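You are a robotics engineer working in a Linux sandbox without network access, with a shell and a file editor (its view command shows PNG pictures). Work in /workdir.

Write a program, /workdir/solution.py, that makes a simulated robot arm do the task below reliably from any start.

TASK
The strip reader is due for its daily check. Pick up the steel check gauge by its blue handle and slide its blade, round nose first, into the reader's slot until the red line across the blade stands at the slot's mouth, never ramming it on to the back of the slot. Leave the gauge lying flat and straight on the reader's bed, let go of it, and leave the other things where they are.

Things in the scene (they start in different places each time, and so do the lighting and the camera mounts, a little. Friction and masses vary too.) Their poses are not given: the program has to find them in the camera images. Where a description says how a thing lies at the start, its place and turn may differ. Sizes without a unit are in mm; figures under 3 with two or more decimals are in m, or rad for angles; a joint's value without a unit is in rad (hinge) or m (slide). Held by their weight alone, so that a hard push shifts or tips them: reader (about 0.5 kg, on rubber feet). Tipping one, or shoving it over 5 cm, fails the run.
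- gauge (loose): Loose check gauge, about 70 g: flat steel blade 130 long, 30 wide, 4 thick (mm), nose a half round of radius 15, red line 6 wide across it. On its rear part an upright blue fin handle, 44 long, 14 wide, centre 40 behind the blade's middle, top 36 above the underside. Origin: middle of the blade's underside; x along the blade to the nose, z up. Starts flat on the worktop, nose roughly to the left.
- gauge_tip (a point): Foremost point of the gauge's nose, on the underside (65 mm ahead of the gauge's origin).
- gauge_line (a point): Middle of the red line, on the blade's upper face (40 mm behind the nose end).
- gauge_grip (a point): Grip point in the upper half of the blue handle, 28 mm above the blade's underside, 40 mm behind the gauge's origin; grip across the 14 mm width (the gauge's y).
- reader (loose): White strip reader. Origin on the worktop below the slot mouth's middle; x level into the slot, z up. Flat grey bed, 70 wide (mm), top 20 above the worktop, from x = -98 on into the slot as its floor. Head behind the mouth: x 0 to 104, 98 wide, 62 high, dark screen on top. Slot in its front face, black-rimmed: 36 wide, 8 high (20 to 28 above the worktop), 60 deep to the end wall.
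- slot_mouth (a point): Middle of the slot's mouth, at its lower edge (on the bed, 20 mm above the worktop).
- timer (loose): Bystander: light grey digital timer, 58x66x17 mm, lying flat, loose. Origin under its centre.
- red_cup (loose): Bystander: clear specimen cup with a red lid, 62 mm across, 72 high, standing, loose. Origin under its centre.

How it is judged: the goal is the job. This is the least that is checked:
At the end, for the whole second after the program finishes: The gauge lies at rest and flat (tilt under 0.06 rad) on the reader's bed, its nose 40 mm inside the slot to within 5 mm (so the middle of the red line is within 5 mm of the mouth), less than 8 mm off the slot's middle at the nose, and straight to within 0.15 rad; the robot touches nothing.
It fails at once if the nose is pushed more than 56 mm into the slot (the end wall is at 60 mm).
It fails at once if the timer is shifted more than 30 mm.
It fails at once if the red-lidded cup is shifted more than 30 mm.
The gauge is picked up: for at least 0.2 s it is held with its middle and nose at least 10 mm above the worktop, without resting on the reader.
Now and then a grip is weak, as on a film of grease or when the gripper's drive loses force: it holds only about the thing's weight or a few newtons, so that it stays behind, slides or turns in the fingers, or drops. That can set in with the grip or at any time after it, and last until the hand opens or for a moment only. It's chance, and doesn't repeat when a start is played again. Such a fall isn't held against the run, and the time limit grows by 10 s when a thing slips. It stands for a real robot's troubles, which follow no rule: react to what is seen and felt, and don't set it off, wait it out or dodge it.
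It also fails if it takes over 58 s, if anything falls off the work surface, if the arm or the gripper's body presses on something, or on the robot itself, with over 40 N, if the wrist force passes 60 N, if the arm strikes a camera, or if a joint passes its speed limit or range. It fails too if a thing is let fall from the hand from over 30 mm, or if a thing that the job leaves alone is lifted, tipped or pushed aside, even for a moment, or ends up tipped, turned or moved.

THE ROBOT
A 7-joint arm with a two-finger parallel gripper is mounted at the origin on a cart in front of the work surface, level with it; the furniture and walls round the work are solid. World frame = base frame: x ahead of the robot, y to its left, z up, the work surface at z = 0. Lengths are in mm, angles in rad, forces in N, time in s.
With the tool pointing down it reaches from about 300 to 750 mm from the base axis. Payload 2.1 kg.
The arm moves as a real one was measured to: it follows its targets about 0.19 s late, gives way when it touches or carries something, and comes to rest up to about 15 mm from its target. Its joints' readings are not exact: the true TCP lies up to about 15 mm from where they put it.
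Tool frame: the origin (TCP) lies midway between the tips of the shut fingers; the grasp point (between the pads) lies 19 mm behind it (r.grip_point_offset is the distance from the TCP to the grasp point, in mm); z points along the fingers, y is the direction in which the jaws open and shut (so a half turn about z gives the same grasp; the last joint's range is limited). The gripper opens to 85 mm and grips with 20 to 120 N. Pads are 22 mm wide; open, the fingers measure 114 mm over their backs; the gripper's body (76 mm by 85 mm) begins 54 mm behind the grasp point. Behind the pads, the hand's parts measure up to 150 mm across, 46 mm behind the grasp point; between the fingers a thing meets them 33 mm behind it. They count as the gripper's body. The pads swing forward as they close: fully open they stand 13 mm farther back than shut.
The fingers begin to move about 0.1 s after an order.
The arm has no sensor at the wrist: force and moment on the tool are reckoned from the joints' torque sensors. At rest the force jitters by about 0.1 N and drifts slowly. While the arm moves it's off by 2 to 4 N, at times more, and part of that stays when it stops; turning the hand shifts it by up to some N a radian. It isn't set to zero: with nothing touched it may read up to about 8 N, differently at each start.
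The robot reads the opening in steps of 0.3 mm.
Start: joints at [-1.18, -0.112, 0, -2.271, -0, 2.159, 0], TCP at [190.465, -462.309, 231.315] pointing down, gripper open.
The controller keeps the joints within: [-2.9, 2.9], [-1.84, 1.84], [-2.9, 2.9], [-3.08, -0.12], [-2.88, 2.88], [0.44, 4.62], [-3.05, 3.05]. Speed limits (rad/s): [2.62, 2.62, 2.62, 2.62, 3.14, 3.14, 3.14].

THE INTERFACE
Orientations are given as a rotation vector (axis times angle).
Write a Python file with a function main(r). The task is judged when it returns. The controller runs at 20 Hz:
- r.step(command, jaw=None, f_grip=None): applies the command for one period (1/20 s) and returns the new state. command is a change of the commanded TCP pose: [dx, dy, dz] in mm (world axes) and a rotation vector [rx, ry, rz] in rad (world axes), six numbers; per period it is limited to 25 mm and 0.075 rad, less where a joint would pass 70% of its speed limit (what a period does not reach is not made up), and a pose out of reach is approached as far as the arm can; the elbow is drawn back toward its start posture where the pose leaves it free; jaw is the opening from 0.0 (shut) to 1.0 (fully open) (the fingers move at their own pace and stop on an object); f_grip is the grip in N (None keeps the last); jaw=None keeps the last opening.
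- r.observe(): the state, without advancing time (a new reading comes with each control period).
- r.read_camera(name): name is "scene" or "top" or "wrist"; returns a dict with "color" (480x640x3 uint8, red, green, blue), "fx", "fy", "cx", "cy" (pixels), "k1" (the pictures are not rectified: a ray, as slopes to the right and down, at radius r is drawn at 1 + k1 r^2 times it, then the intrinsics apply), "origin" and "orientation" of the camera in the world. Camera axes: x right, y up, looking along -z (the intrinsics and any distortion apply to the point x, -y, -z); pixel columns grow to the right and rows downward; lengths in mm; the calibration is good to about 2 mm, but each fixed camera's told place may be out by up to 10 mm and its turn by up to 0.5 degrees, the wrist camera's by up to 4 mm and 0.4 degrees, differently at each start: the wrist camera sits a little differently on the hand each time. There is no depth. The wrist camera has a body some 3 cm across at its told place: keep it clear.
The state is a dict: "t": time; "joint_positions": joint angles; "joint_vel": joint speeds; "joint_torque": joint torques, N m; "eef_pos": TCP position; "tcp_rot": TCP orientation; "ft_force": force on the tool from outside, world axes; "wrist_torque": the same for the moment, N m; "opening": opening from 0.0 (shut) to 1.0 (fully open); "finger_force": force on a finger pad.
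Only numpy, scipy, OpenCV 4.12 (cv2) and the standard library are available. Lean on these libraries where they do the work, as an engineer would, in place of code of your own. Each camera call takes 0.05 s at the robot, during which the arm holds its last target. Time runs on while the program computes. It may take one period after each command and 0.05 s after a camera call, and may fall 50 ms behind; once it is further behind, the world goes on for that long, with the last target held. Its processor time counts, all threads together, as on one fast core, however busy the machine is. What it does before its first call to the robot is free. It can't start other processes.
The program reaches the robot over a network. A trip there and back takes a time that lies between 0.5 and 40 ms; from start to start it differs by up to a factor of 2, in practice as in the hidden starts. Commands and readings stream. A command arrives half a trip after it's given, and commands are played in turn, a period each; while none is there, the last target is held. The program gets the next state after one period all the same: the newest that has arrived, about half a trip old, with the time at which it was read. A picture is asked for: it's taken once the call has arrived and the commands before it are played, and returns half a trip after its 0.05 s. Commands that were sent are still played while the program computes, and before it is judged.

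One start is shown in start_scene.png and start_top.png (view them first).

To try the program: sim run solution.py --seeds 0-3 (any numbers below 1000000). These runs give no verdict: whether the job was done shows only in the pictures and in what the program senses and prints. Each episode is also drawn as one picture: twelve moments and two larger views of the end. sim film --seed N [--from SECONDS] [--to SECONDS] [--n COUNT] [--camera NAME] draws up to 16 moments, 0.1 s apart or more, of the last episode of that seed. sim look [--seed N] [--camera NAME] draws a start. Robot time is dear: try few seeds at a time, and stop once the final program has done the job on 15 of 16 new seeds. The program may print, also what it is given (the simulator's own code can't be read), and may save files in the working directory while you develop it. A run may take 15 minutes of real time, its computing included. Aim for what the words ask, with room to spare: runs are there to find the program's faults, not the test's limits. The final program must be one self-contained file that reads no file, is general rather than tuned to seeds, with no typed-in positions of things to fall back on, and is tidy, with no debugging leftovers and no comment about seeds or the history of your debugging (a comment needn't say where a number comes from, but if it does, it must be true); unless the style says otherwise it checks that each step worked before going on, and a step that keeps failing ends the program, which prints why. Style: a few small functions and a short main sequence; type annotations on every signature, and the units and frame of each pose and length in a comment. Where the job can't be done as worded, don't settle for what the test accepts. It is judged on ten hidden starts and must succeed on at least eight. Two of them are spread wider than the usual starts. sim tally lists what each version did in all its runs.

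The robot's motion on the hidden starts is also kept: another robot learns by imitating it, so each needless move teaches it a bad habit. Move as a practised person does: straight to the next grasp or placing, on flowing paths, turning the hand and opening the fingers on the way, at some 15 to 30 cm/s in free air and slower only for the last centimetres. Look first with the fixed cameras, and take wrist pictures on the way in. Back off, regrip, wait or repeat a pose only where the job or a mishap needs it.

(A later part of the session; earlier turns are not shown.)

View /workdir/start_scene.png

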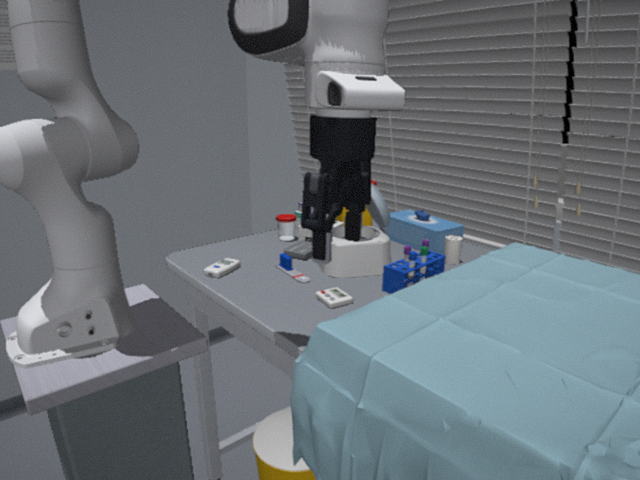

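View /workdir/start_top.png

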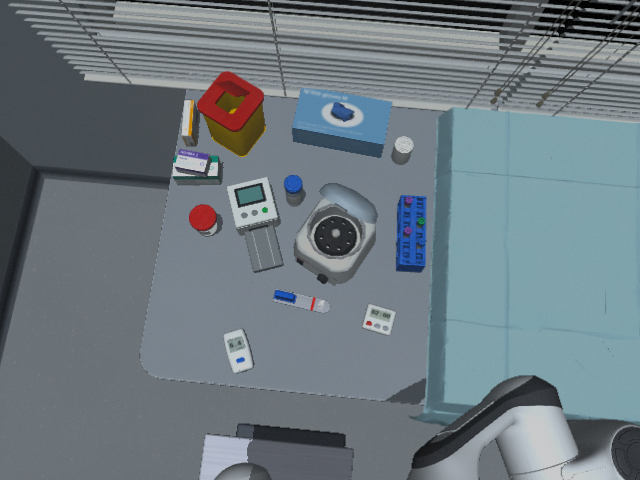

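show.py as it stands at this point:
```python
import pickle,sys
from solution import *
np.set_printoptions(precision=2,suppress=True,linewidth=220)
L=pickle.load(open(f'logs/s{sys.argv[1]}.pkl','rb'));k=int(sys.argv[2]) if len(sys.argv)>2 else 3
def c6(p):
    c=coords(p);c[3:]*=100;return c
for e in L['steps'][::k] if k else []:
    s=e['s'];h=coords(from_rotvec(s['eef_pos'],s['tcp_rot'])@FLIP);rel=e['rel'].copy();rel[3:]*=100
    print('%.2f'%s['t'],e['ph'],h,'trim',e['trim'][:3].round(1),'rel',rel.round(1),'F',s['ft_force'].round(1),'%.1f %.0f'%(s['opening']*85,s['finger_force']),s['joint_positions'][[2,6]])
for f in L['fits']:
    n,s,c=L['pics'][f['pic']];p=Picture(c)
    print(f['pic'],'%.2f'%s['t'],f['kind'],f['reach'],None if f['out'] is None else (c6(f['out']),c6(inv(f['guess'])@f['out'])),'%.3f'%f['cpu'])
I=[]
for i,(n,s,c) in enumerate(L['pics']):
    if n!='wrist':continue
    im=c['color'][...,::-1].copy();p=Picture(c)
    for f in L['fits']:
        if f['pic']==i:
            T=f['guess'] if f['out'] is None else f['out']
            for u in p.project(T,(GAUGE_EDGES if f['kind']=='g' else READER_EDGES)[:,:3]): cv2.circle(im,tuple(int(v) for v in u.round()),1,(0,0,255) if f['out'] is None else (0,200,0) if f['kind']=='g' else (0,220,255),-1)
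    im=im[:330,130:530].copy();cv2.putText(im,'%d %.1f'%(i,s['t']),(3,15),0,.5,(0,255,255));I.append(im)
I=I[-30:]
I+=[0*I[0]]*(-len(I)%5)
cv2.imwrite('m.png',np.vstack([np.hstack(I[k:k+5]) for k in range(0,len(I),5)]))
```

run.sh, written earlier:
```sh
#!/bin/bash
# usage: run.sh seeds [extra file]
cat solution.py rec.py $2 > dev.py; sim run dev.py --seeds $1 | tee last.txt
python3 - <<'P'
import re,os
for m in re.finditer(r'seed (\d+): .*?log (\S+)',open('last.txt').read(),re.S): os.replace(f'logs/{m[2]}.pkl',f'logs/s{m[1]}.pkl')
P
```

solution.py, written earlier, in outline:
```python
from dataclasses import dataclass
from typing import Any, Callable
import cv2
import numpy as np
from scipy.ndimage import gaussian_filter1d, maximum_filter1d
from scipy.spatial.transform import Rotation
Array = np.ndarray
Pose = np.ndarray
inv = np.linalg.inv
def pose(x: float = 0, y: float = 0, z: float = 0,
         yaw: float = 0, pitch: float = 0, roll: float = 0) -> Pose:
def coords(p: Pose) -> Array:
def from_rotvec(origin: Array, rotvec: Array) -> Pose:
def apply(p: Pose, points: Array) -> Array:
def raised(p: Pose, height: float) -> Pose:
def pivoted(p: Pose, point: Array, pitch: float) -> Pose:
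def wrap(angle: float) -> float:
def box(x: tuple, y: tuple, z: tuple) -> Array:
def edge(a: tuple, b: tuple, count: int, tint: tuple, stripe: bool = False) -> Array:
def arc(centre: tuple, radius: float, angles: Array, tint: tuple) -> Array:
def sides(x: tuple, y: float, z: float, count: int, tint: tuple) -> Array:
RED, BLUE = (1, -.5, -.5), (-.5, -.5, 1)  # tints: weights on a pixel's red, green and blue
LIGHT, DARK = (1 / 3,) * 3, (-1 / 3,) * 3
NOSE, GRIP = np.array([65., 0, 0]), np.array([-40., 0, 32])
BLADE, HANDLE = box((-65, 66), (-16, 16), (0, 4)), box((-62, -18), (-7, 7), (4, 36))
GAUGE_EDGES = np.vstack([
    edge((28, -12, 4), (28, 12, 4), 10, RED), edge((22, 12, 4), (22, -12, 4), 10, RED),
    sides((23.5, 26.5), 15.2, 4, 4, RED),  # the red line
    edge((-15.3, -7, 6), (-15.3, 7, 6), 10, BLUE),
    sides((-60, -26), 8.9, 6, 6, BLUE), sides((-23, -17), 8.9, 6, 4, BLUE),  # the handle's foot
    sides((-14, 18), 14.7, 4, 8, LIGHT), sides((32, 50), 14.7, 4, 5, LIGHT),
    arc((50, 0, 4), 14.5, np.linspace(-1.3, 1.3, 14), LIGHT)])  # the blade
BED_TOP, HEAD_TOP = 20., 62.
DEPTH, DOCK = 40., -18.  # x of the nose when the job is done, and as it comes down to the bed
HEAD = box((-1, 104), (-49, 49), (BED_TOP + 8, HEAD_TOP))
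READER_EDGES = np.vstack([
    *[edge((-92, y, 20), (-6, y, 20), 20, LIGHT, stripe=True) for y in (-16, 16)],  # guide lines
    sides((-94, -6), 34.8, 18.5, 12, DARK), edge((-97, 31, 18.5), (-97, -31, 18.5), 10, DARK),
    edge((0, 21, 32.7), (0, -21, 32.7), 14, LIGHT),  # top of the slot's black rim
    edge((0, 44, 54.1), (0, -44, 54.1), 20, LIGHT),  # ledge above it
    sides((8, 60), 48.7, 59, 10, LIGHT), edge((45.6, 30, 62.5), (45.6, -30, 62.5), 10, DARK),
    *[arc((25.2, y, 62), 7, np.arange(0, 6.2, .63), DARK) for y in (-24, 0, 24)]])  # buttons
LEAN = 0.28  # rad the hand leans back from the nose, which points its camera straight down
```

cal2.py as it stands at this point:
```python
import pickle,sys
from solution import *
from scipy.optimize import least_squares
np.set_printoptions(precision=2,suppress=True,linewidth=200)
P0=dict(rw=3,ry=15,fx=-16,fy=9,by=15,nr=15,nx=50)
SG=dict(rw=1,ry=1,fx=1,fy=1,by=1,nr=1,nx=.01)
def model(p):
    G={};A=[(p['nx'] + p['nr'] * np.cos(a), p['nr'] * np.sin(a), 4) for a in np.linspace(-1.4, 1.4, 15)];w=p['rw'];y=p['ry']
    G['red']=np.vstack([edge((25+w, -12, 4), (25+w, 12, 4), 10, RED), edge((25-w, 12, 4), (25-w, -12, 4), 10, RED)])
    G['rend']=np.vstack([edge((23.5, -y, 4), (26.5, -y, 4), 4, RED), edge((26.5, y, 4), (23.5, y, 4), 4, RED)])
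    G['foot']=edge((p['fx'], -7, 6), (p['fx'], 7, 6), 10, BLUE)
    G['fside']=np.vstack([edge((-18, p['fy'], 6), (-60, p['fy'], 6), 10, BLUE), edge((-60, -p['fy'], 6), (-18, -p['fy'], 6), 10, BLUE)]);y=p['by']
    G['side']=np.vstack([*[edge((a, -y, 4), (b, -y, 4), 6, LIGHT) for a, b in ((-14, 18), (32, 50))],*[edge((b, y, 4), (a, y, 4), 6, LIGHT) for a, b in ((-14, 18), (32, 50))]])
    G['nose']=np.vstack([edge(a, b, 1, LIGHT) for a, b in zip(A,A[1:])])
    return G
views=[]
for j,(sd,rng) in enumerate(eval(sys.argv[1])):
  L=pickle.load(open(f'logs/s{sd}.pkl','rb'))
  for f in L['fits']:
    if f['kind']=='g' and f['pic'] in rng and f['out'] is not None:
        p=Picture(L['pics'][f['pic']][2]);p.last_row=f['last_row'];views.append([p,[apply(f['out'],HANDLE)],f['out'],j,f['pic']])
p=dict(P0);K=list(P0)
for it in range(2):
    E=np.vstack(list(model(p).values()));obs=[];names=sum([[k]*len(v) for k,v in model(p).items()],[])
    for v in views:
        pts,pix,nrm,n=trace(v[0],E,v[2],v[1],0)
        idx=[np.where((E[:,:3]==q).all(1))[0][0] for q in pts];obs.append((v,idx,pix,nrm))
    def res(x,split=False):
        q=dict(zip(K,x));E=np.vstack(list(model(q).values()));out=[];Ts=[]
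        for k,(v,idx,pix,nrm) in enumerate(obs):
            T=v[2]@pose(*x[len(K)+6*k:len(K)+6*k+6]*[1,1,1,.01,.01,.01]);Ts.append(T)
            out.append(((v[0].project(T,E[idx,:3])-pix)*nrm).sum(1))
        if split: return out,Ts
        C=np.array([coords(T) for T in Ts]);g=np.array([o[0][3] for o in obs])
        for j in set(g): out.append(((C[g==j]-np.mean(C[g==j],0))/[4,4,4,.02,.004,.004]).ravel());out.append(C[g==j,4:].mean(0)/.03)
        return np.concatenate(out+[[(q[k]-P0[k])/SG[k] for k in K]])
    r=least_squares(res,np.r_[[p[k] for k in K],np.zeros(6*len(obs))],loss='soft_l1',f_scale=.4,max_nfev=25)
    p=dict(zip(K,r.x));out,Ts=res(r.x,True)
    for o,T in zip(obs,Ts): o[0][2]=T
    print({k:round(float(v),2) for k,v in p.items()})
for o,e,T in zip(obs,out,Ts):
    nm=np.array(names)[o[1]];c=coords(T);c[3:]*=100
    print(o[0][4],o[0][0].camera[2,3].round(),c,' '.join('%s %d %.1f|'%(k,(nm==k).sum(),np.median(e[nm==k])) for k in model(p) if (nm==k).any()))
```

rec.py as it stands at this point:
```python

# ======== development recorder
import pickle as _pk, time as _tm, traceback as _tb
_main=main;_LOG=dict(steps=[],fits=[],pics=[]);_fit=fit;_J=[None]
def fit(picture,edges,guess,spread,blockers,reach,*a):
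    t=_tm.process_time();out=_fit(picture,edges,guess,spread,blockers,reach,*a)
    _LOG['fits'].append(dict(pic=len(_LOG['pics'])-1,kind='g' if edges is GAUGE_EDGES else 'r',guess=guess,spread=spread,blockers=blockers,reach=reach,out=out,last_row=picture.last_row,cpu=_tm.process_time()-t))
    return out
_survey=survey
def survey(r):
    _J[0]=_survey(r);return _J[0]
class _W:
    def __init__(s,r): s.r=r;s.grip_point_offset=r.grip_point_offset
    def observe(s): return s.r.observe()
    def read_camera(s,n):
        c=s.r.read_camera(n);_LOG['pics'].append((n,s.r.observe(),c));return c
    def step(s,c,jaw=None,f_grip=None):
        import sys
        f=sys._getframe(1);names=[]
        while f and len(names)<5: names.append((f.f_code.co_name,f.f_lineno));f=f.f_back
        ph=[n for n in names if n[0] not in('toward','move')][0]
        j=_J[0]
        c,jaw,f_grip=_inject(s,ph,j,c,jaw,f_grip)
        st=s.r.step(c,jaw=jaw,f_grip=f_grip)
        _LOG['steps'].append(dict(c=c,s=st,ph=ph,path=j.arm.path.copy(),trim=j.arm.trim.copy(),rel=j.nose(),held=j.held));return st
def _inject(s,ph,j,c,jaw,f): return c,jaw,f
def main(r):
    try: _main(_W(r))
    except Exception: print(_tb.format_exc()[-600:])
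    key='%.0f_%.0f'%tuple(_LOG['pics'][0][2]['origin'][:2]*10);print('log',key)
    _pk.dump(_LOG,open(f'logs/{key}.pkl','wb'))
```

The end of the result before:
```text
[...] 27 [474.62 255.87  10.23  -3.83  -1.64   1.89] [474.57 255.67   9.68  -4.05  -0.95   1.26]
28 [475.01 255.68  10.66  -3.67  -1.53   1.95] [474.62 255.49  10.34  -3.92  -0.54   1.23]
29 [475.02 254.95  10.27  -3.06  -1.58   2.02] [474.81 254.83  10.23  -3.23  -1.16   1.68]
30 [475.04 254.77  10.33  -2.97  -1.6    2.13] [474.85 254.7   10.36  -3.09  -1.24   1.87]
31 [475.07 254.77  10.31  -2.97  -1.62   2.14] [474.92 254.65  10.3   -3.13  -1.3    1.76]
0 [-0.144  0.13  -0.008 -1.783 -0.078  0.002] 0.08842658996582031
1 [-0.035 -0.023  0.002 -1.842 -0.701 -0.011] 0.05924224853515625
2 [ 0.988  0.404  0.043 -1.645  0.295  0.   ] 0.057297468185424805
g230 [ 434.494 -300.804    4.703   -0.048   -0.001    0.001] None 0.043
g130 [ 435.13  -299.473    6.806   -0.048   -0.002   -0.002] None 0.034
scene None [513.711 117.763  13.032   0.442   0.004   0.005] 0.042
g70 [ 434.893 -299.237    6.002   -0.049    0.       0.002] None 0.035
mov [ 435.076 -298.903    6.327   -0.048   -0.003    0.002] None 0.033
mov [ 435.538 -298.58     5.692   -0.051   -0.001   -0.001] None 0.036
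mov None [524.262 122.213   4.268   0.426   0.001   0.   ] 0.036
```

```bash
cd /workdir; ./run.sh 0,53,2,73
cat > summ.py <<'E'
import pickle,sys
from solution import *
np.set_printoptions(precision=1,suppress=True,linewidth=220)
I=[]
for sd in sys.argv[1:]:
    L=pickle.load(open(f'logs/s{sd}.pkl','rb'));S=L['steps'];ph=[];last=None
    for e in S:
        if e['ph']!=last: ph.append('%s@%.1f'%(e['ph'][0][:2],e['s']['t']));last=e['ph']
    F=L['fits'];ins=np.array([e['rel'] for e in S if e['ph'][0]=='insert' and e['rel'][0]>-2]).reshape(-1,6)
    q=np.array([e['s']['joint_positions'] for e in S])
    print(sd,' '.join(ph),'end %.1f'%S[-1]['s']['t'])
    print('    fails',[(f['pic'],f['kind']) for f in F if f['out'] is None][:12],'q3 %.2f q7 %.2f q5 %.2f'%tuple(abs(q[:,[2,6,4]]).max(0)),'slot y,z,yaw,pitch',(ins[:,1:5].min(0)*[1,1,100,100],ins[:,1:5].max(0)*[1,1,100,100]) if len(ins) else '')
    f=[f for f in F if f['out'] is not None][-2:];n,s,c=L['pics'][-1];im=c['color'][...,::-1].copy()
    im=cv2.resize(im[40:280,220:460],None,fx=2,fy=2,interpolation=cv2.INTER_CUBIC);cv2.putText(im,sd,(3,25),0,.8,(0,0,255),2);I.append(im)
I+=[0*I[0]]*(-len(I)%4)
cv2.imwrite('m2.png',np.vstack([np.hstack(I[k:k+4]) for k in range(0,len(I),4)]))
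E
python3 summ.py 0 53 2 73
```

View /workdir/m2.png

```text
seed 0: ran (12.99 s)
  peaks (forces smoothed over 0.04 s; joint_speed as a share of its limit): {'wrist_N': 5.4, 'joint_speed': 0.55}
  printed:
    Done: the nose is 39.4 mm in, -1.9 mm off the middle and turned -0.013 rad
    log 1531_-4020
seed 53: ran (10.24 s, 0.05 s of it while the program computed)
  peaks (forces smoothed over 0.04 s; joint_speed as a share of its limit): {'wrist_N': 5.49, 'joint_speed': 0.46}
  printed:
    Done: the nose is 39.4 mm in, 0.7 mm off the middle and turned -0.006 rad
    log 1531_-4020
seed 2: ran (12.22 s)
  peaks (forces smoothed over 0.04 s; joint_speed as a share of its limit): {'wrist_N': 6.58, 'joint_speed': 0.51}
  printed:
    Done: the nose is 39.7 mm in, -1.2 mm off the middle and turned -0.007 rad
    log 1531_-4020
seed 73: ran (10.88 s)
  peaks (forces smoothed over 0.04 s; joint_speed as a share of its limit): {'wrist_N': 5.14, 'joint_speed': 0.47}
  printed:
    Done: the nose is 39.9 mm in, -0.8 mm off the middle and turned -0.001 rad
    log 1531_-4020
seed 0 drawn, picture: /workdir/pics/film_7_0.png
seed 2 drawn, picture: /workdir/pics/film_7_2.png
seed 53 drawn, picture: /workdir/pics/film_7_53.png
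seed 73 drawn, picture: /workdir/pics/film_7_73.png
4 run
0 pi@0.2 pi@2.2 pi@3.7 ca@4.0 ca@4.4 ca@7.0 ca@7.6 in@8.3 in@8.6 in@9.5 re@10.1 re@10.3 end 10.9
    fails [(9, 'r'), (16, 'r'), (17, 'r')] q3 0.41 q7 2.23 q5 0.99 slot y,z,yaw,pitch (array([-2.7, -1.4, -0.2, -0.7]), array([6.1, 5. , 3.3, 0.2]))
Traceback (most recent call last):
  File "<stdin>", line 2, in <module>
FileNotFoundError: [Errno 2] No such file or directory: 'logs/1531_-4020.pkl' -> 'logs/s53.pkl'
Traceback (most recent call last):
  File "/workdir/summ.py", line 6, in <module>
    L=pickle.load(open(f'logs/s{sd}.pkl','rb'));S=L['steps'];ph=[];last=None
                  ~~~~^^^^^^^^^^^^^^^^^^^^^^^^
FileNotFoundError: [Errno 2] No such file or directory: 'logs/s53.pkl'
```

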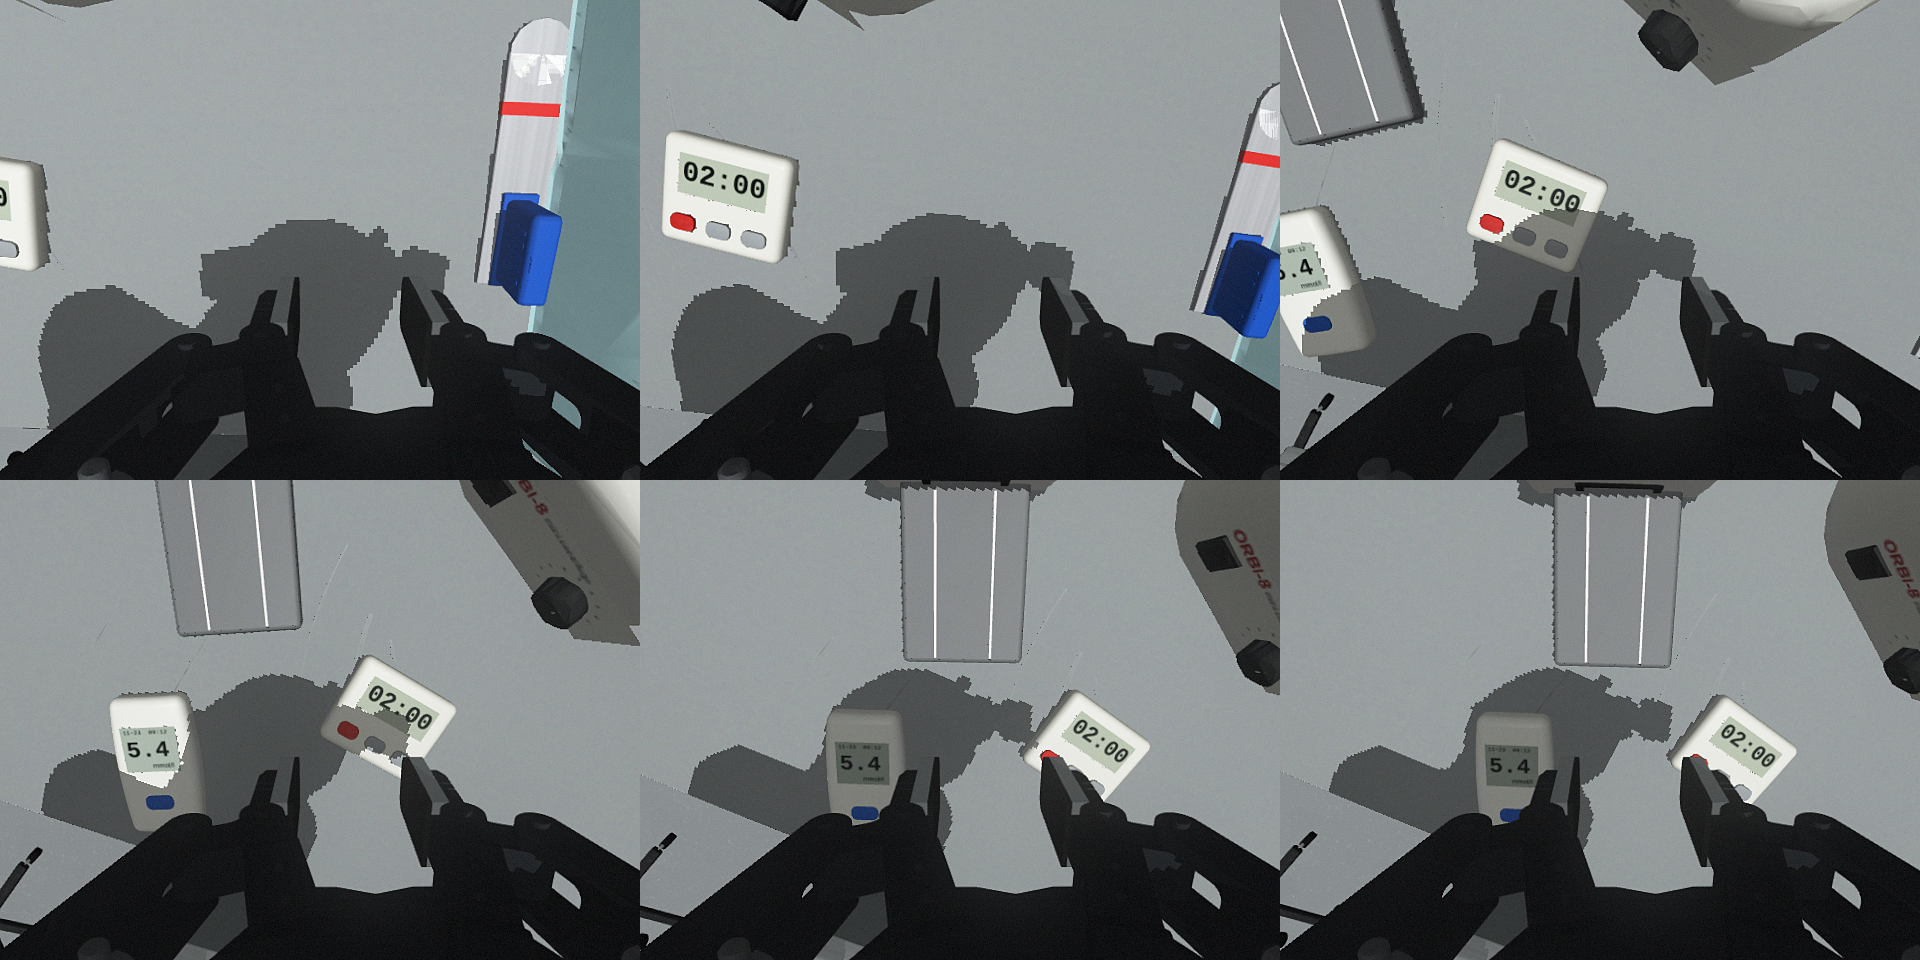

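```bash
cd /workdir; sed -i "s/_LOG\['pics'\]\[0\]\[2\]/_LOG['pics'][1][2]/" rec.py; python3 show.py 0 1 | cut -c1-210 | awk '$1+0>6.9 && $1+0<11.1 && /trim/ || /^[0-9]+ [0-9.]+ [gr]/'
```

View /workdir/pics/film_7_53.png

```text
6.93 ('carry', 542) [424.49 150.29 117.17  -1.47  -0.29  -0.02] trim [-5.3 -8.7  5.3] rel [ -99.1 -157.9   75.5 -163.5    0.5   -4.1] F [-2.5  1.7 -3.5] 12.8 58 [ 0.36 -0.94]
6.98 ('carry', 542) [421.87 152.77 117.66  -1.43  -0.29  -0.02] trim [-5.2 -9.   5.7] rel [ -87.2 -150.1   75.2 -147.4    1.1   -3.7] F [-2.5  1.  -2.9] 12.8 58 [ 0.36 -0.97]
7.03 ('carry', 543) [419.95 155.03 118.42  -1.38  -0.29  -0.02] trim [-5.  -9.1  5.9] rel [ -85.  -147.1   75.8 -142.6    1.1   -3.6] F [-3.   0.4 -2.7] 12.8 58 [ 0.36 -1.01]
7.08 ('carry', 543) [418.95 157.68 119.22  -1.32  -0.29  -0.02] trim [-4.6 -9.2  6.1] rel [ -82.  -144.1   76.7 -137.7    1.    -3.5] F [-3.3  0.1 -3.6] 12.8 58 [ 0.36 -1.05]
7.20 ('carry', 543) [418.05 163.95 120.44  -1.18  -0.29  -0.01] trim [-4.2 -9.3  6.1] rel [ -77.4 -140.2   77.5 -132.     1.    -3.2] F [-4.8  1.3 -2.6] 12.8 58 [ 0.35 -1.15]
7.25 ('carry', 543) [416.83 165.46 120.59  -1.13  -0.29  -0.01] trim [-4.1 -9.4  6. ] rel [ -64.4 -129.4   78.7 -117.5    1.2   -2.4] F [-4.7  0.4 -2.9] 12.8 58 [ 0.35 -1.19]
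7.30 ('carry', 543) [415.99 167.03 120.68  -1.09  -0.29  -0.01] trim [-4.  -9.4  5.9] rel [ -61.6 -126.1   79.  -113.1    1.1   -2.3] F [-3.6 -0.1 -2.7] 12.8 58 [ 0.34 -1.22]
7.35 ('carry', 543) [415.5  169.51 120.52  -1.03  -0.3   -0.01] trim [-4.  -9.1  5.7] rel [ -58.2 -122.5   79.2 -108.5    1.    -2.2] F [-3.5  1.3 -3.2] 12.8 58 [ 0.34 -1.26]
7.47 ('carry', 543) [413.33 176.71 119.14  -0.89  -0.29  -0.01] trim [-4.  -8.8  5.5] rel [ -53.9 -117.4   79.1 -103.     1.    -2. ] F [-3.6  1.1 -3.5] 12.8 58 [ 0.33 -1.37]
7.52 ('carry', 543) [411.35 178.74 118.45  -0.85  -0.29  -0.01] trim [-4.1 -8.8  5.6] rel [ -44.3 -101.9   77.7  -88.7    1.2   -1.4] F [-3.4 -0.2 -3.9] 12.8 58 [ 0.32 -1.4 ]
7.57 ('carry', 545) [409.72 180.95 118.06  -0.8   -0.3   -0.01] trim [-4.1 -8.6  5.7] rel [-43.  -97.1  77.1 -84.4   1.2  -1.3] F [-4.2 -0.2 -3.2] 12.8 58 [ 0.32 -1.44]
7.62 ('carry', 545) [408.44 184.08 117.91  -0.74  -0.3   -0.01] trim [-4.1 -8.3  5.9] rel [-41.2 -91.8  76.9 -79.7   1.1  -1.4] F [-3.3 -0.8 -3. ] 12.8 58 [ 0.32 -1.48]
7.67 ('carry', 545) [407.56 187.46 117.86  -0.68  -0.3   -0.01] trim [-4.  -8.1  6.1] rel [-38.6 -84.7  76.8 -74.2   1.2  -1.3] F [-3.1 -0.3 -4. ] 12.8 58 [ 0.31 -1.53]
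7.78 ('carry', 545) [406.9  193.61 115.68  -0.53  -0.3   -0.01] trim [-3.9 -8.1  6.1] rel [-35.4 -76.6  76.9 -68.1   1.1  -1. ] F [-4.   0.5 -2.9] 12.8 58 [ 0.29 -1.65]
7.83 ('carry', 545) [405.82 193.75 113.14  -0.49  -0.3   -0.01] trim [-3.9 -8.3  5.5] rel [-27.3 -58.   75.6 -52.9   0.4  -0.1] F [-2.7 -0.  -3. ] 12.8 58 [ 0.28 -1.68]
7.88 ('carry', 545) [405.76 193.4  110.31  -0.44  -0.31  -0.01] trim [-3.9 -8.3  4.7] rel [-26.3 -53.9  73.2 -48.5   0.2   0. ] F [-3.1 -0.5 -2. ] 12.8 58 [ 0.27 -1.7 ]
7.93 ('carry', 545) [406.01 193.34 106.03  -0.38  -0.32  -0.01] trim [-4.  -8.1  3.5] rel [-24.1 -49.9  71.3 -43.6  -0.7   0. ] F [-2.9 -0.6 -1.1] 12.8 58 [ 0.27 -1.71]
7.98 ('carry', 545) [405.69 193.09  99.78  -0.32  -0.33  -0.01] trim [-4.1 -7.6  2. ] rel [-21.4 -44.6  68.2 -37.9  -2.    0.1] F [-2.7 -1.  -1. ] 12.8 58 [ 0.26 -1.72]
8.10 ('carry', 545) [402.31 192.08  79.54  -0.17  -0.34  -0.02] trim [-4.2 -7.   0.5] rel [-15.5 -45.8  63.4 -30.7  -3.1   0.1] F [-3.6 -0.7 -1.7] 12.8 58 [ 0.23 -1.73]
8.15 ('carry', 545) [399.79 190.98  70.19  -0.13  -0.33  -0.02] trim [-4.  -6.  -0.1] rel [-15.8 -32.1  43.8 -15.9  -3.7  -0.5] F [-2.8 -1.6 -2.6] 12.8 58 [ 0.21 -1.73]
8.20 ('carry', 545) [397.15 190.8   61.73  -0.08  -0.32  -0.03] trim [-3.4 -4.7 -0.3] rel [-18.  -29.   33.6 -11.8  -2.8  -0.7] F [-2.9 -1.2 -3.5] 12.8 58 [ 0.2  -1.74]
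8.25 ('carry', 545) [394.55 192.    54.23  -0.04  -0.31  -0.03] trim [-2.5 -3.2 -0. ] rel [-20.5 -24.6  24.3  -7.4  -1.9  -1. ] F [-4.2 -1.2 -3.4] 12.8 58 [ 0.2  -1.76]
8.30 ('carry', 545) [392.85 193.94  48.21  -0.02  -0.29  -0.03] trim [-1.3 -1.7  0.6] rel [-23.2 -19.6  15.7  -3.7  -0.7  -0.9] F [-3.4 -1.2 -4. ] 12.8 58 [ 0.19 -1.78]
8.35 ('insert', 565) [392.8  196.38  44.23   0.    -0.29  -0.03] trim [ 0.2 -0.4  1.5] rel [-25.2 -15.    8.4  -1.1   0.5  -0.8] F [-3.4 -1.5 -3.7] 12.8 58 [ 0.19 -1.8 ]
8.47 ('insert', 565) [398.99 202.18  43.14   0.02  -0.29  -0.02] trim [1.5 0.7 2.5] rel [-23.6 -11.2   0.4   0.8   1.3  -0.8] F [-1.7 -1.8 -3.9] 12.8 59 [ 0.19 -1.82]
8.52 ('insert', 565) [402.12 204.22  44.31   0.02  -0.29  -0.02] trim [2.1 1.2 3. ] rel [-17.5  -3.3  -0.6   2.7   1.2  -0.2] F [-2.5 -1.8 -3.8] 12.8 59 [ 0.19 -1.82]
8.57 ('insert', 568) [404.99 206.06  45.64   0.02  -0.29  -0.02] trim [2.3 1.4 3.1] rel [-14.3  -1.    0.9   2.8   0.8   0. ] F [-3.4 -1.8 -4. ] 12.8 59 [ 0.19 -1.82]
8.62 ('insert', 568) [407.83 207.43  47.01   0.02  -0.3   -0.01] trim [2.2 1.4 2.9] rel [-11.3   0.9   2.7   3.    0.4   0.2] F [-3.4 -2.1 -3.8] 12.8 59 [ 0.18 -1.82]
8.67 ('insert', 568) [410.28 208.11  48.     0.02  -0.3   -0.01] trim [2.  1.3 2.4] rel [-8.4  2.4  4.5  3.  -0.   0.4] F [-3.1 -1.8 -3.3] 12.8 59 [ 0.18 -1.82]
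8.78 ('insert', 568) [414.6  207.66  48.36   0.02  -0.31  -0.01] trim [1.6 1.1 1.8] rel [-5.6  6.9  4.4  3.7 -0.3  0.2] F [-3.  -1.9 -4.1] 12.8 59 [ 0.16 -1.82]
8.83 ('insert', 568) [415.87 207.11  47.84   0.02  -0.31  -0.01] trim [1.2 1.1 1.1] rel [-1.2  6.1  5.   3.3 -0.7  0.3] F [-2.9 -2.1 -3.3] 12.8 59 [ 0.16 -1.82]
8.88 ('insert', 568) [417.19 206.57  47.24   0.01  -0.3   -0.01] trim [1.  1.1 0.5] rel [ 0.1  5.3  4.4  3.1 -0.6  0.3] F [-3.  -1.6 -3.5] 12.8 59 [ 0.15 -1.82]
8.93 ('insert', 568) [418.66 206.24  46.62   0.01  -0.3   -0.01] trim [0.9 1.2 0.1] rel [ 1.4  4.5  3.7  2.8 -0.6  0.3] F [-4.1 -1.4 -3.2] 12.8 59 [ 0.15 -1.82]
8.98 ('insert', 568) [419.75 206.33  45.8   -0.    -0.3   -0.01] trim [ 1.1  1.3 -0.2] rel [ 2.8  3.6  2.9  2.1 -0.4  0.4] F [-3.2 -1.3 -3.8] 12.8 59 [ 0.15 -1.82]
9.09 ('insert', 568) [425.28 207.27  45.53  -0.01  -0.3   -0.  ] trim [ 1.4  1.4 -0.4] rel [ 3.9  3.9 -0.9  1.7 -0.1  0.5] F [-3.1 -1.  -3.4] 12.8 59 [ 0.14 -1.84]
9.14 ('insert', 568) [428.49 207.66  45.74  -0.01  -0.3   -0.  ] trim [ 1.7  1.4 -0.4] rel [ 9.4  4.1 -1.4  0.9  0.   0.9] F [-3.6 -1.9 -4.7] 12.8 59 [ 0.14 -1.84]
9.19 ('insert', 568) [431.46 207.68  45.73  -0.01  -0.3   -0.  ] trim [ 1.9  1.2 -0.4] rel [12.6  4.4 -1.2  0.7 -0.   1.1] F [-3.9 -1.9 -4.5] 12.8 59 [ 0.14 -1.86]
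9.24 ('insert', 568) [434.69 207.35  45.88  -0.01  -0.3   -0.  ] trim [ 2.1  1.  -0.3] rel [15.6  4.3 -1.3  0.5  0.   1.1] F [-4.1 -1.6 -5.4] 12.8 58 [ 0.13 -1.87]
9.29 ('insert', 568) [437.83 206.64  45.97  -0.01  -0.3   -0.01] trim [ 2.2  0.8 -0.2] rel [18.8  4.  -1.3  0.6  0.1  1. ] F [-3.6 -1.7 -5.7] 12.8 58 [ 0.13 -1.88]
9.40 ('insert', 568) [443.96 204.86  46.02  -0.01  -0.3   -0.01] trim [ 2.3  0.6 -0. ] rel [19.8 -0.5  2.6  0.5  0.1  0.6] F [-4.  -1.  -5.4] 12.8 58 [ 0.13 -1.91]
9.45 ('insert', 568) [446.21 204.35  45.98  -0.01  -0.3   -0.01] trim [2.2 0.7 0.2] rel [25.9 -2.2  2.4  0.5  0.2  0.2] F [-4.4 -1.2 -4.9] 12.8 58 [ 0.12 -1.92]
9.50 ('insert', 570) [448.16 204.47  45.88  -0.01  -0.3   -0.01] trim [2.2 0.8 0.4] rel [28.2 -2.7  2.3  0.5  0.2  0.1] F [-4.3 -1.8 -4.5] 12.8 58 [ 0.12 -1.92]
9.55 ('insert', 570) [450.14 204.84  45.74  -0.01  -0.3   -0.01] trim [2.2 1.  0.5] rel [30.1 -2.5  2.2  0.5  0.1  0.1] F [-4.7 -2.1 -3.9] 12.8 58 [ 0.11 -1.93]
9.60 ('insert', 570) [452.03 205.45  45.63  -0.01  -0.3   -0.01] trim [2.2 1.2 0.7] rel [32.1 -2.2  2.1  0.4  0.1  0.1] F [-4.5 -2.  -3.7] 12.8 58 [ 0.11 -1.93]
9.71 ('insert', 570) [455.36 207.17  45.35  -0.01  -0.3   -0.01] trim [2.2 1.2 0.7] rel [34.  -1.8  2.2  0.1 -0.1 -0.3] F [-3.9 -1.8 -2.5] 12.8 58 [ 0.1  -1.93]
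9.76 ('insert', 570) [456.45 207.99  45.29  -0.01  -0.3   -0.01] trim [2.1 1.1 0.7] rel [37.3 -0.1  2.1  0.1 -0.3 -0.3] F [-4.  -1.5 -2.4] 12.8 58 [ 0.09 -1.93]
9.81 ('insert', 570) [457.22 208.6   45.2   -0.01  -0.3   -0.01] trim [1.9 0.9 0.6] rel [38.4  0.7  2.1  0.1 -0.4 -0.2] F [-4.2 -1.2 -2.5] 12.8 58 [ 0.09 -1.93]
9.86 ('insert', 570) [457.69 208.84  45.03  -0.01  -0.3   -0.01] trim [1.7 0.6 0.5] rel [39.2  1.3  2.1  0.  -0.4 -0.2] F [-3.9 -1.3 -2.5] 12.8 58 [ 0.09 -1.93]
9.91 ('insert', 570) [457.89 208.61  44.75  -0.01  -0.3   -0.01] trim [1.6 0.3 0.4] rel [39.6  1.6  1.9  0.1 -0.4 -0.2] F [-4.  -1.6 -2.8] 12.8 58 [ 0.08 -1.93]
10.02 ('insert', 570) [458.21 207.28  44.08  -0.01  -0.3   -0.01] trim [1.4 0.1 0.3] rel [40.   1.3  1.5 -0.2 -0.3 -0.6] F [-4.  -1.4 -2.9] 12.8 59 [ 0.07 -1.94]
10.07 ('release', 581) [458.37 206.69  43.83  -0.01  -0.3   -0.01] trim [1.3 0.1 0.2] rel [40.3 -0.1  0.7 -0.2 -0.1 -0.8] F [-3.8 -1.1 -2.8] 12.8 59 [ 0.07 -1.94]
10.12 ('release', 581) [458.53 206.18  43.65  -0.01  -0.3   -0.01] trim [1.2 0.1 0.1] rel [40.3 -0.1  0.7 -0.2 -0.1 -0.8] F [-3.4 -1.1 -3.2] 12.8 59 [ 0.07 -1.95]
10.17 ('release', 581) [458.69 205.77  43.56  -0.01  -0.3   -0.01] trim [1.1 0.3 0.1] rel [40.3 -0.1  0.7 -0.2 -0.1 -0.8] F [-3.5 -1.2 -2.2] 17.7 0 [ 0.06 -1.95]
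10.22 ('release', 581) [458.81 205.62  43.55  -0.01  -0.3   -0.01] trim [1.  0.5 0.1] rel [40.3 -0.1  0.7 -0.2 -0.1 -0.8] F [-3.5 -1.1 -2.2] 25.0 0 [ 0.06 -1.95]
10.27 ('release', 582) [458.8  205.75  43.53  -0.01  -0.3   -0.01] trim [0.9 0.7 0.1] rel [40.3 -0.1  0.7 -0.2 -0.1 -0.8] F [-3.4 -1.2 -2.4] 32.3 0 [ 0.06 -1.95]
10.32 ('release', 582) [458.69 206.11  43.53  -0.01  -0.3   -0.02] trim [0.8 0.9 0.1] rel [40.3 -0.1  0.7 -0.2 -0.1 -0.8] F [-3.3 -1.3 -2.7] 33.8 0 [ 0.05 -1.95]
10.37 ('release', 582) [458.52 206.76  43.55  -0.01  -0.3   -0.01] trim [0.7 1.1 0.2] rel [40.3 -0.1  0.7 -0.2 -0.1 -0.8] F [-3.5 -1.6 -2.7] 34.1 0 [ 0.05 -1.95]
10.42 ('release', 582) [458.49 207.75  43.79  -0.01  -0.3   -0.01] trim [0.6 1.2 0.5] rel [40.3 -0.1  0.7 -0.2 -0.1 -0.8] F [-3.6 -1.4 -2.9] 34.1 0 [ 0.05 -1.96]
10.47 ('release', 582) [459.1  208.85  44.89  -0.02  -0.29  -0.01] trim [0.6 1.1 1.2] rel [40.3 -0.1  0.7 -0.2 -0.1 -0.8] F [-4.2 -2.  -4.2] 34.1 0 [ 0.05 -1.98]
10.52 ('release', 582) [460.7  210.29  47.66  -0.02  -0.29  -0.  ] trim [0.4 0.9 2.1] rel [40.3 -0.1  0.7 -0.2 -0.1 -0.8] F [-4.1 -1.8 -4.4] 34.1 0 [ 0.05 -2.01]
10.57 ('release', 582) [462.94 211.55  52.33  -0.02  -0.29  -0.  ] trim [0.  0.4 3.3] rel [40.3 -0.1  0.7 -0.2 -0.1 -0.8] F [-3.8 -2.2 -4.6] 34.1 0 [ 0.06 -2.04]
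10.62 ('release', 582) [465.38 212.39  58.94  -0.02  -0.3   -0.  ] trim [-0.7 -0.2  4.7] rel [40.3 -0.1  0.7 -0.2 -0.1 -0.8] F [-3.1 -1.6 -4.8] 34.1 0 [ 0.06 -2.08]
10.67 ('release', 582) [467.71 212.83  67.34  -0.02  -0.3   -0.  ] trim [-1.8 -1.   5.9] rel [40.3 -0.1  0.7 -0.2 -0.1 -0.8] F [-1.9 -0.1 -3.7] 34.1 0 [ 0.07 -2.12]
10.72 ('release', 582) [469.49 212.86  77.07  -0.02  -0.3   -0.01] trim [-3.2 -1.8  6.9] rel [40.3 -0.1  0.7 -0.2 -0.1 -0.8] F [-0.9  0.3 -3.8] 34.1 0 [ 0.08 -2.15]
10.77 ('release', 582) [470.42 212.43  87.38  -0.01  -0.3   -0.01] trim [-4.9 -2.7  7.4] rel [40.3 -0.1  0.7 -0.2 -0.1 -0.8] F [-1.6 -0.8 -3.1] 34.1 0 [ 0.09 -2.18]
10.82 ('release', 582) [470.4  211.58  97.4   -0.01  -0.31  -0.01] trim [-6.7 -3.5  7.3] rel [40.3 -0.1  0.7 -0.2 -0.1 -0.8] F [-2.1 -1.5 -2.9] 34.1 0 [ 0.09 -2.21]
10.87 ('release', 582) [469.51 210.43 106.16  -0.01  -0.31  -0.02] trim [-8.5 -4.1  6.5] rel [40.3 -0.1  0.7 -0.2 -0.1 -0.8] F [-2.6 -1.1 -2.7] 34.1 0 [ 0.1  -2.23]
2 2.23 g 50 (array([467.38,  52.78,   1.61, 194.71,  -0.03,  -0.08]), array([-10.13,   2.03,   1.61,  -1.29,  -0.03,  -0.08])) 0.026
3 2.50 g 12 (array([467.07,  52.64,   2.45, 194.51,  -0.05,  -0.07]), array([-0.01,  0.34,  0.84, -0.2 , -0.02,  0.01])) 0.014
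4 2.77 g 12 (array([466.32,  52.67,   2.23, 194.59,  -0.05,  -0.07]), array([ 0.31,  0.69, -0.23,  0.08,  0.  ,  0.  ])) 0.016
5 3.03 g 12 (array([466.26,  53.08,   2.59, 194.64,  -0.02,  -0.07]), array([ 0.4 , -0.1 ,  0.36,  0.05,  0.03,  0.  ])) 0.018
6 3.30 g 12 (array([466.07,  53.06,   2.82, 194.48,  -0.02,  -0.06]), array([ 0.06,  0.18,  0.23, -0.16,  0.01,  0.  ])) 0.014
7 3.57 g 12 (array([465.97,  53.26,   2.92, 194.61,   0.  ,  -0.06]), array([0.22, 0.02, 0.11, 0.13, 0.02, 0.  ])) 0.012
8 3.98 g 20 (array([468.01,  53.5 ,   3.36, 194.8 ,   0.02,  -0.06]), array([-0.52, -1.98,  0.44,  0.19,  0.02, -0.  ])) 0.012
9 4.30 g 16 (array([470.09,  52.17,   4.89, 194.8 ,   0.71,  -0.31]), array([-0.  ,  0.02,  0.05, -0.01,  0.14,  0.  ])) 0.020
9 4.30 r 40 None 0.044
10 4.82 g 16 (array([460.74,  64.42, 103.3 , 210.68,   0.65,  -0.9 ]), array([-0.01, -0.03,  0.09, -0.08,  0.21,  0.  ])) 0.012
10 4.82 r 40 (array([522.88, 198.51,   6.14,  -0.13,  -2.14,  -1.85]), array([-0.2 , -0.68,  3.22,  0.87, -2.14, -1.85])) 0.028
11 5.33 g 16 (array([428.31,  70.18, 100.36, 271.72,  -1.32,  -1.23]), array([-0.04, -0.08,  0.35,  0.  ,  0.15,  0.01])) 0.014
12 5.85 g 16 (array([ 420.64,   82.92,  101.69, -292.  ,   -1.41,   -2.14]), array([-0.07, -0.12,  0.58, -0.09,  0.56,  0.01])) 0.016
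13 6.37 g 16 (array([ 414.87,   88.1 ,  105.86, -227.44,   -3.34,   -2.7 ]), array([-0.06, -0.07,  0.58, -0.06,  0.28,  0.  ])) 0.015
14 6.88 g 16 (array([ 425.81,  107.97,  102.07, -162.46,   -0.95,   -1.82]), array([-0.07, -0.1 ,  0.48, -0.  ,  0.22,  0.01])) 0.016
15 7.15 g 16 (array([ 427.27,  123.85,  104.31, -131.21,   -0.89,   -1.59]), array([-0.09, -0.11,  0.46, -0.07,  0.41, -0.  ])) 0.016
16 7.42 g 16 (array([ 433.37,  139.58,  105.82, -102.24,   -0.7 ,   -1.06]), array([-0.16, -0.08,  0.73, -0.1 ,  0.96, -0.  ])) 0.012
16 7.42 r 12 None 0.016
17 7.73 g 16 (array([434.72, 165.72, 103.6 , -67.22,  -0.45,  -1.07]), array([-0.25, -0.03,  1.1 , -0.08,  1.29,  0.  ])) 0.015
17 7.73 r 12 None 0.016
18 8.05 g 16 (array([439.48, 181.79,  85.81, -30.67,  -4.78,  -1.05]), array([-0.27, -0.01,  1.16, -0.01,  0.99, -0.  ])) 0.016
18 8.05 r 12 (array([519.21, 205.25,   5.66,  -1.06,  -2.09,  -1.8 ]), array([-3.68,  6.74, -0.28, -0.93,  0.06,  0.03])) 0.023
19 8.42 g 16 (array([427.98, 196.2 ,  29.14,   0.23,   0.22,  -2.55]), array([-0.28, -0.02,  1.1 , -0.07,  0.84, -0.01])) 0.019
19 8.42 r 12 (array([517.21, 206.33,   8.9 ,  -0.71,  -2.07,  -1.76]), array([-1.95,  1.  ,  3.29,  0.35,  0.02,  0.04])) 0.020
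20 8.73 g 16 (array([445.99, 208.44,  33.79,   2.13,  -2.58,  -1.37]), array([-0.21,  0.01,  0.77, -0.11, -0.14, -0.  ])) 0.015
20 8.73 r 12 (array([516.82, 202.52,  10.24,  -1.48,  -2.11,  -1.54]), array([-0.33, -3.83,  1.29, -0.78, -0.03,  0.21])) 0.028
21 9.04 g 16 (array([455.31, 205.86,  30.97,  -0.08,  -2.24,  -0.91]), array([-0.19, -0.08,  0.48, -0.08, -0.04, -0.01])) 0.018
21 9.04 r 12 (array([516.72, 201.89,  12.94,  -1.65,  -2.13,  -1.39]), array([-0.04, -0.68,  2.69, -0.17, -0.02,  0.14])) 0.016
22 9.35 g 16 (array([473.53, 205.66,  31.17,  -1.07,  -2.  ,  -0.68]), array([-0.29, -0.05,  0.46, -0.01, -0.03, -0.01])) 0.020
22 9.35 r 12 (array([519.  , 205.64,   9.  ,  -1.53,  -2.05,  -1.19]), array([ 2.14,  3.85, -3.94,  0.12,  0.08,  0.2 ])) 0.020
23 9.66 g 16 (array([487.59, 204.63,  30.89,  -1.24,  -2.13,  -1.02]), array([-0.24, -0.04,  0.51, -0.03, -0.03, -0.01])) 0.012
23 9.66 r 12 (array([519.02, 205.88,   8.85,  -1.34,  -2.03,  -0.7 ]), array([ 0.01,  0.24, -0.14,  0.19,  0.02,  0.5 ])) 0.008
24 9.97 g 16 (array([493.22, 207.6 ,  29.86,  -1.28,  -2.34,  -1.  ]), array([-0.23,  0.  ,  0.31,  0.01, -0.01, -0.01])) 0.013
24 9.97 r 12 (array([518.88, 205.95,   8.8 ,  -1.15,  -2.02,  -0.37]), array([-0.14,  0.06, -0.05,  0.19,  0.01,  0.34])) 0.016
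25 10.93 g 20 (array([493.71, 205.57,  29.07,  -1.6 ,  -2.17,  -1.17]), array([-0.02, -0.74,  0.18, -0.26, -0.  , -0.  ])) 0.012
25 10.93 r 12 (array([519.4 , 206.06,   9.59,  -0.91,  -1.99,  -0.21]), array([0.54, 0.12, 0.77, 0.24, 0.03, 0.16])) 0.016
```

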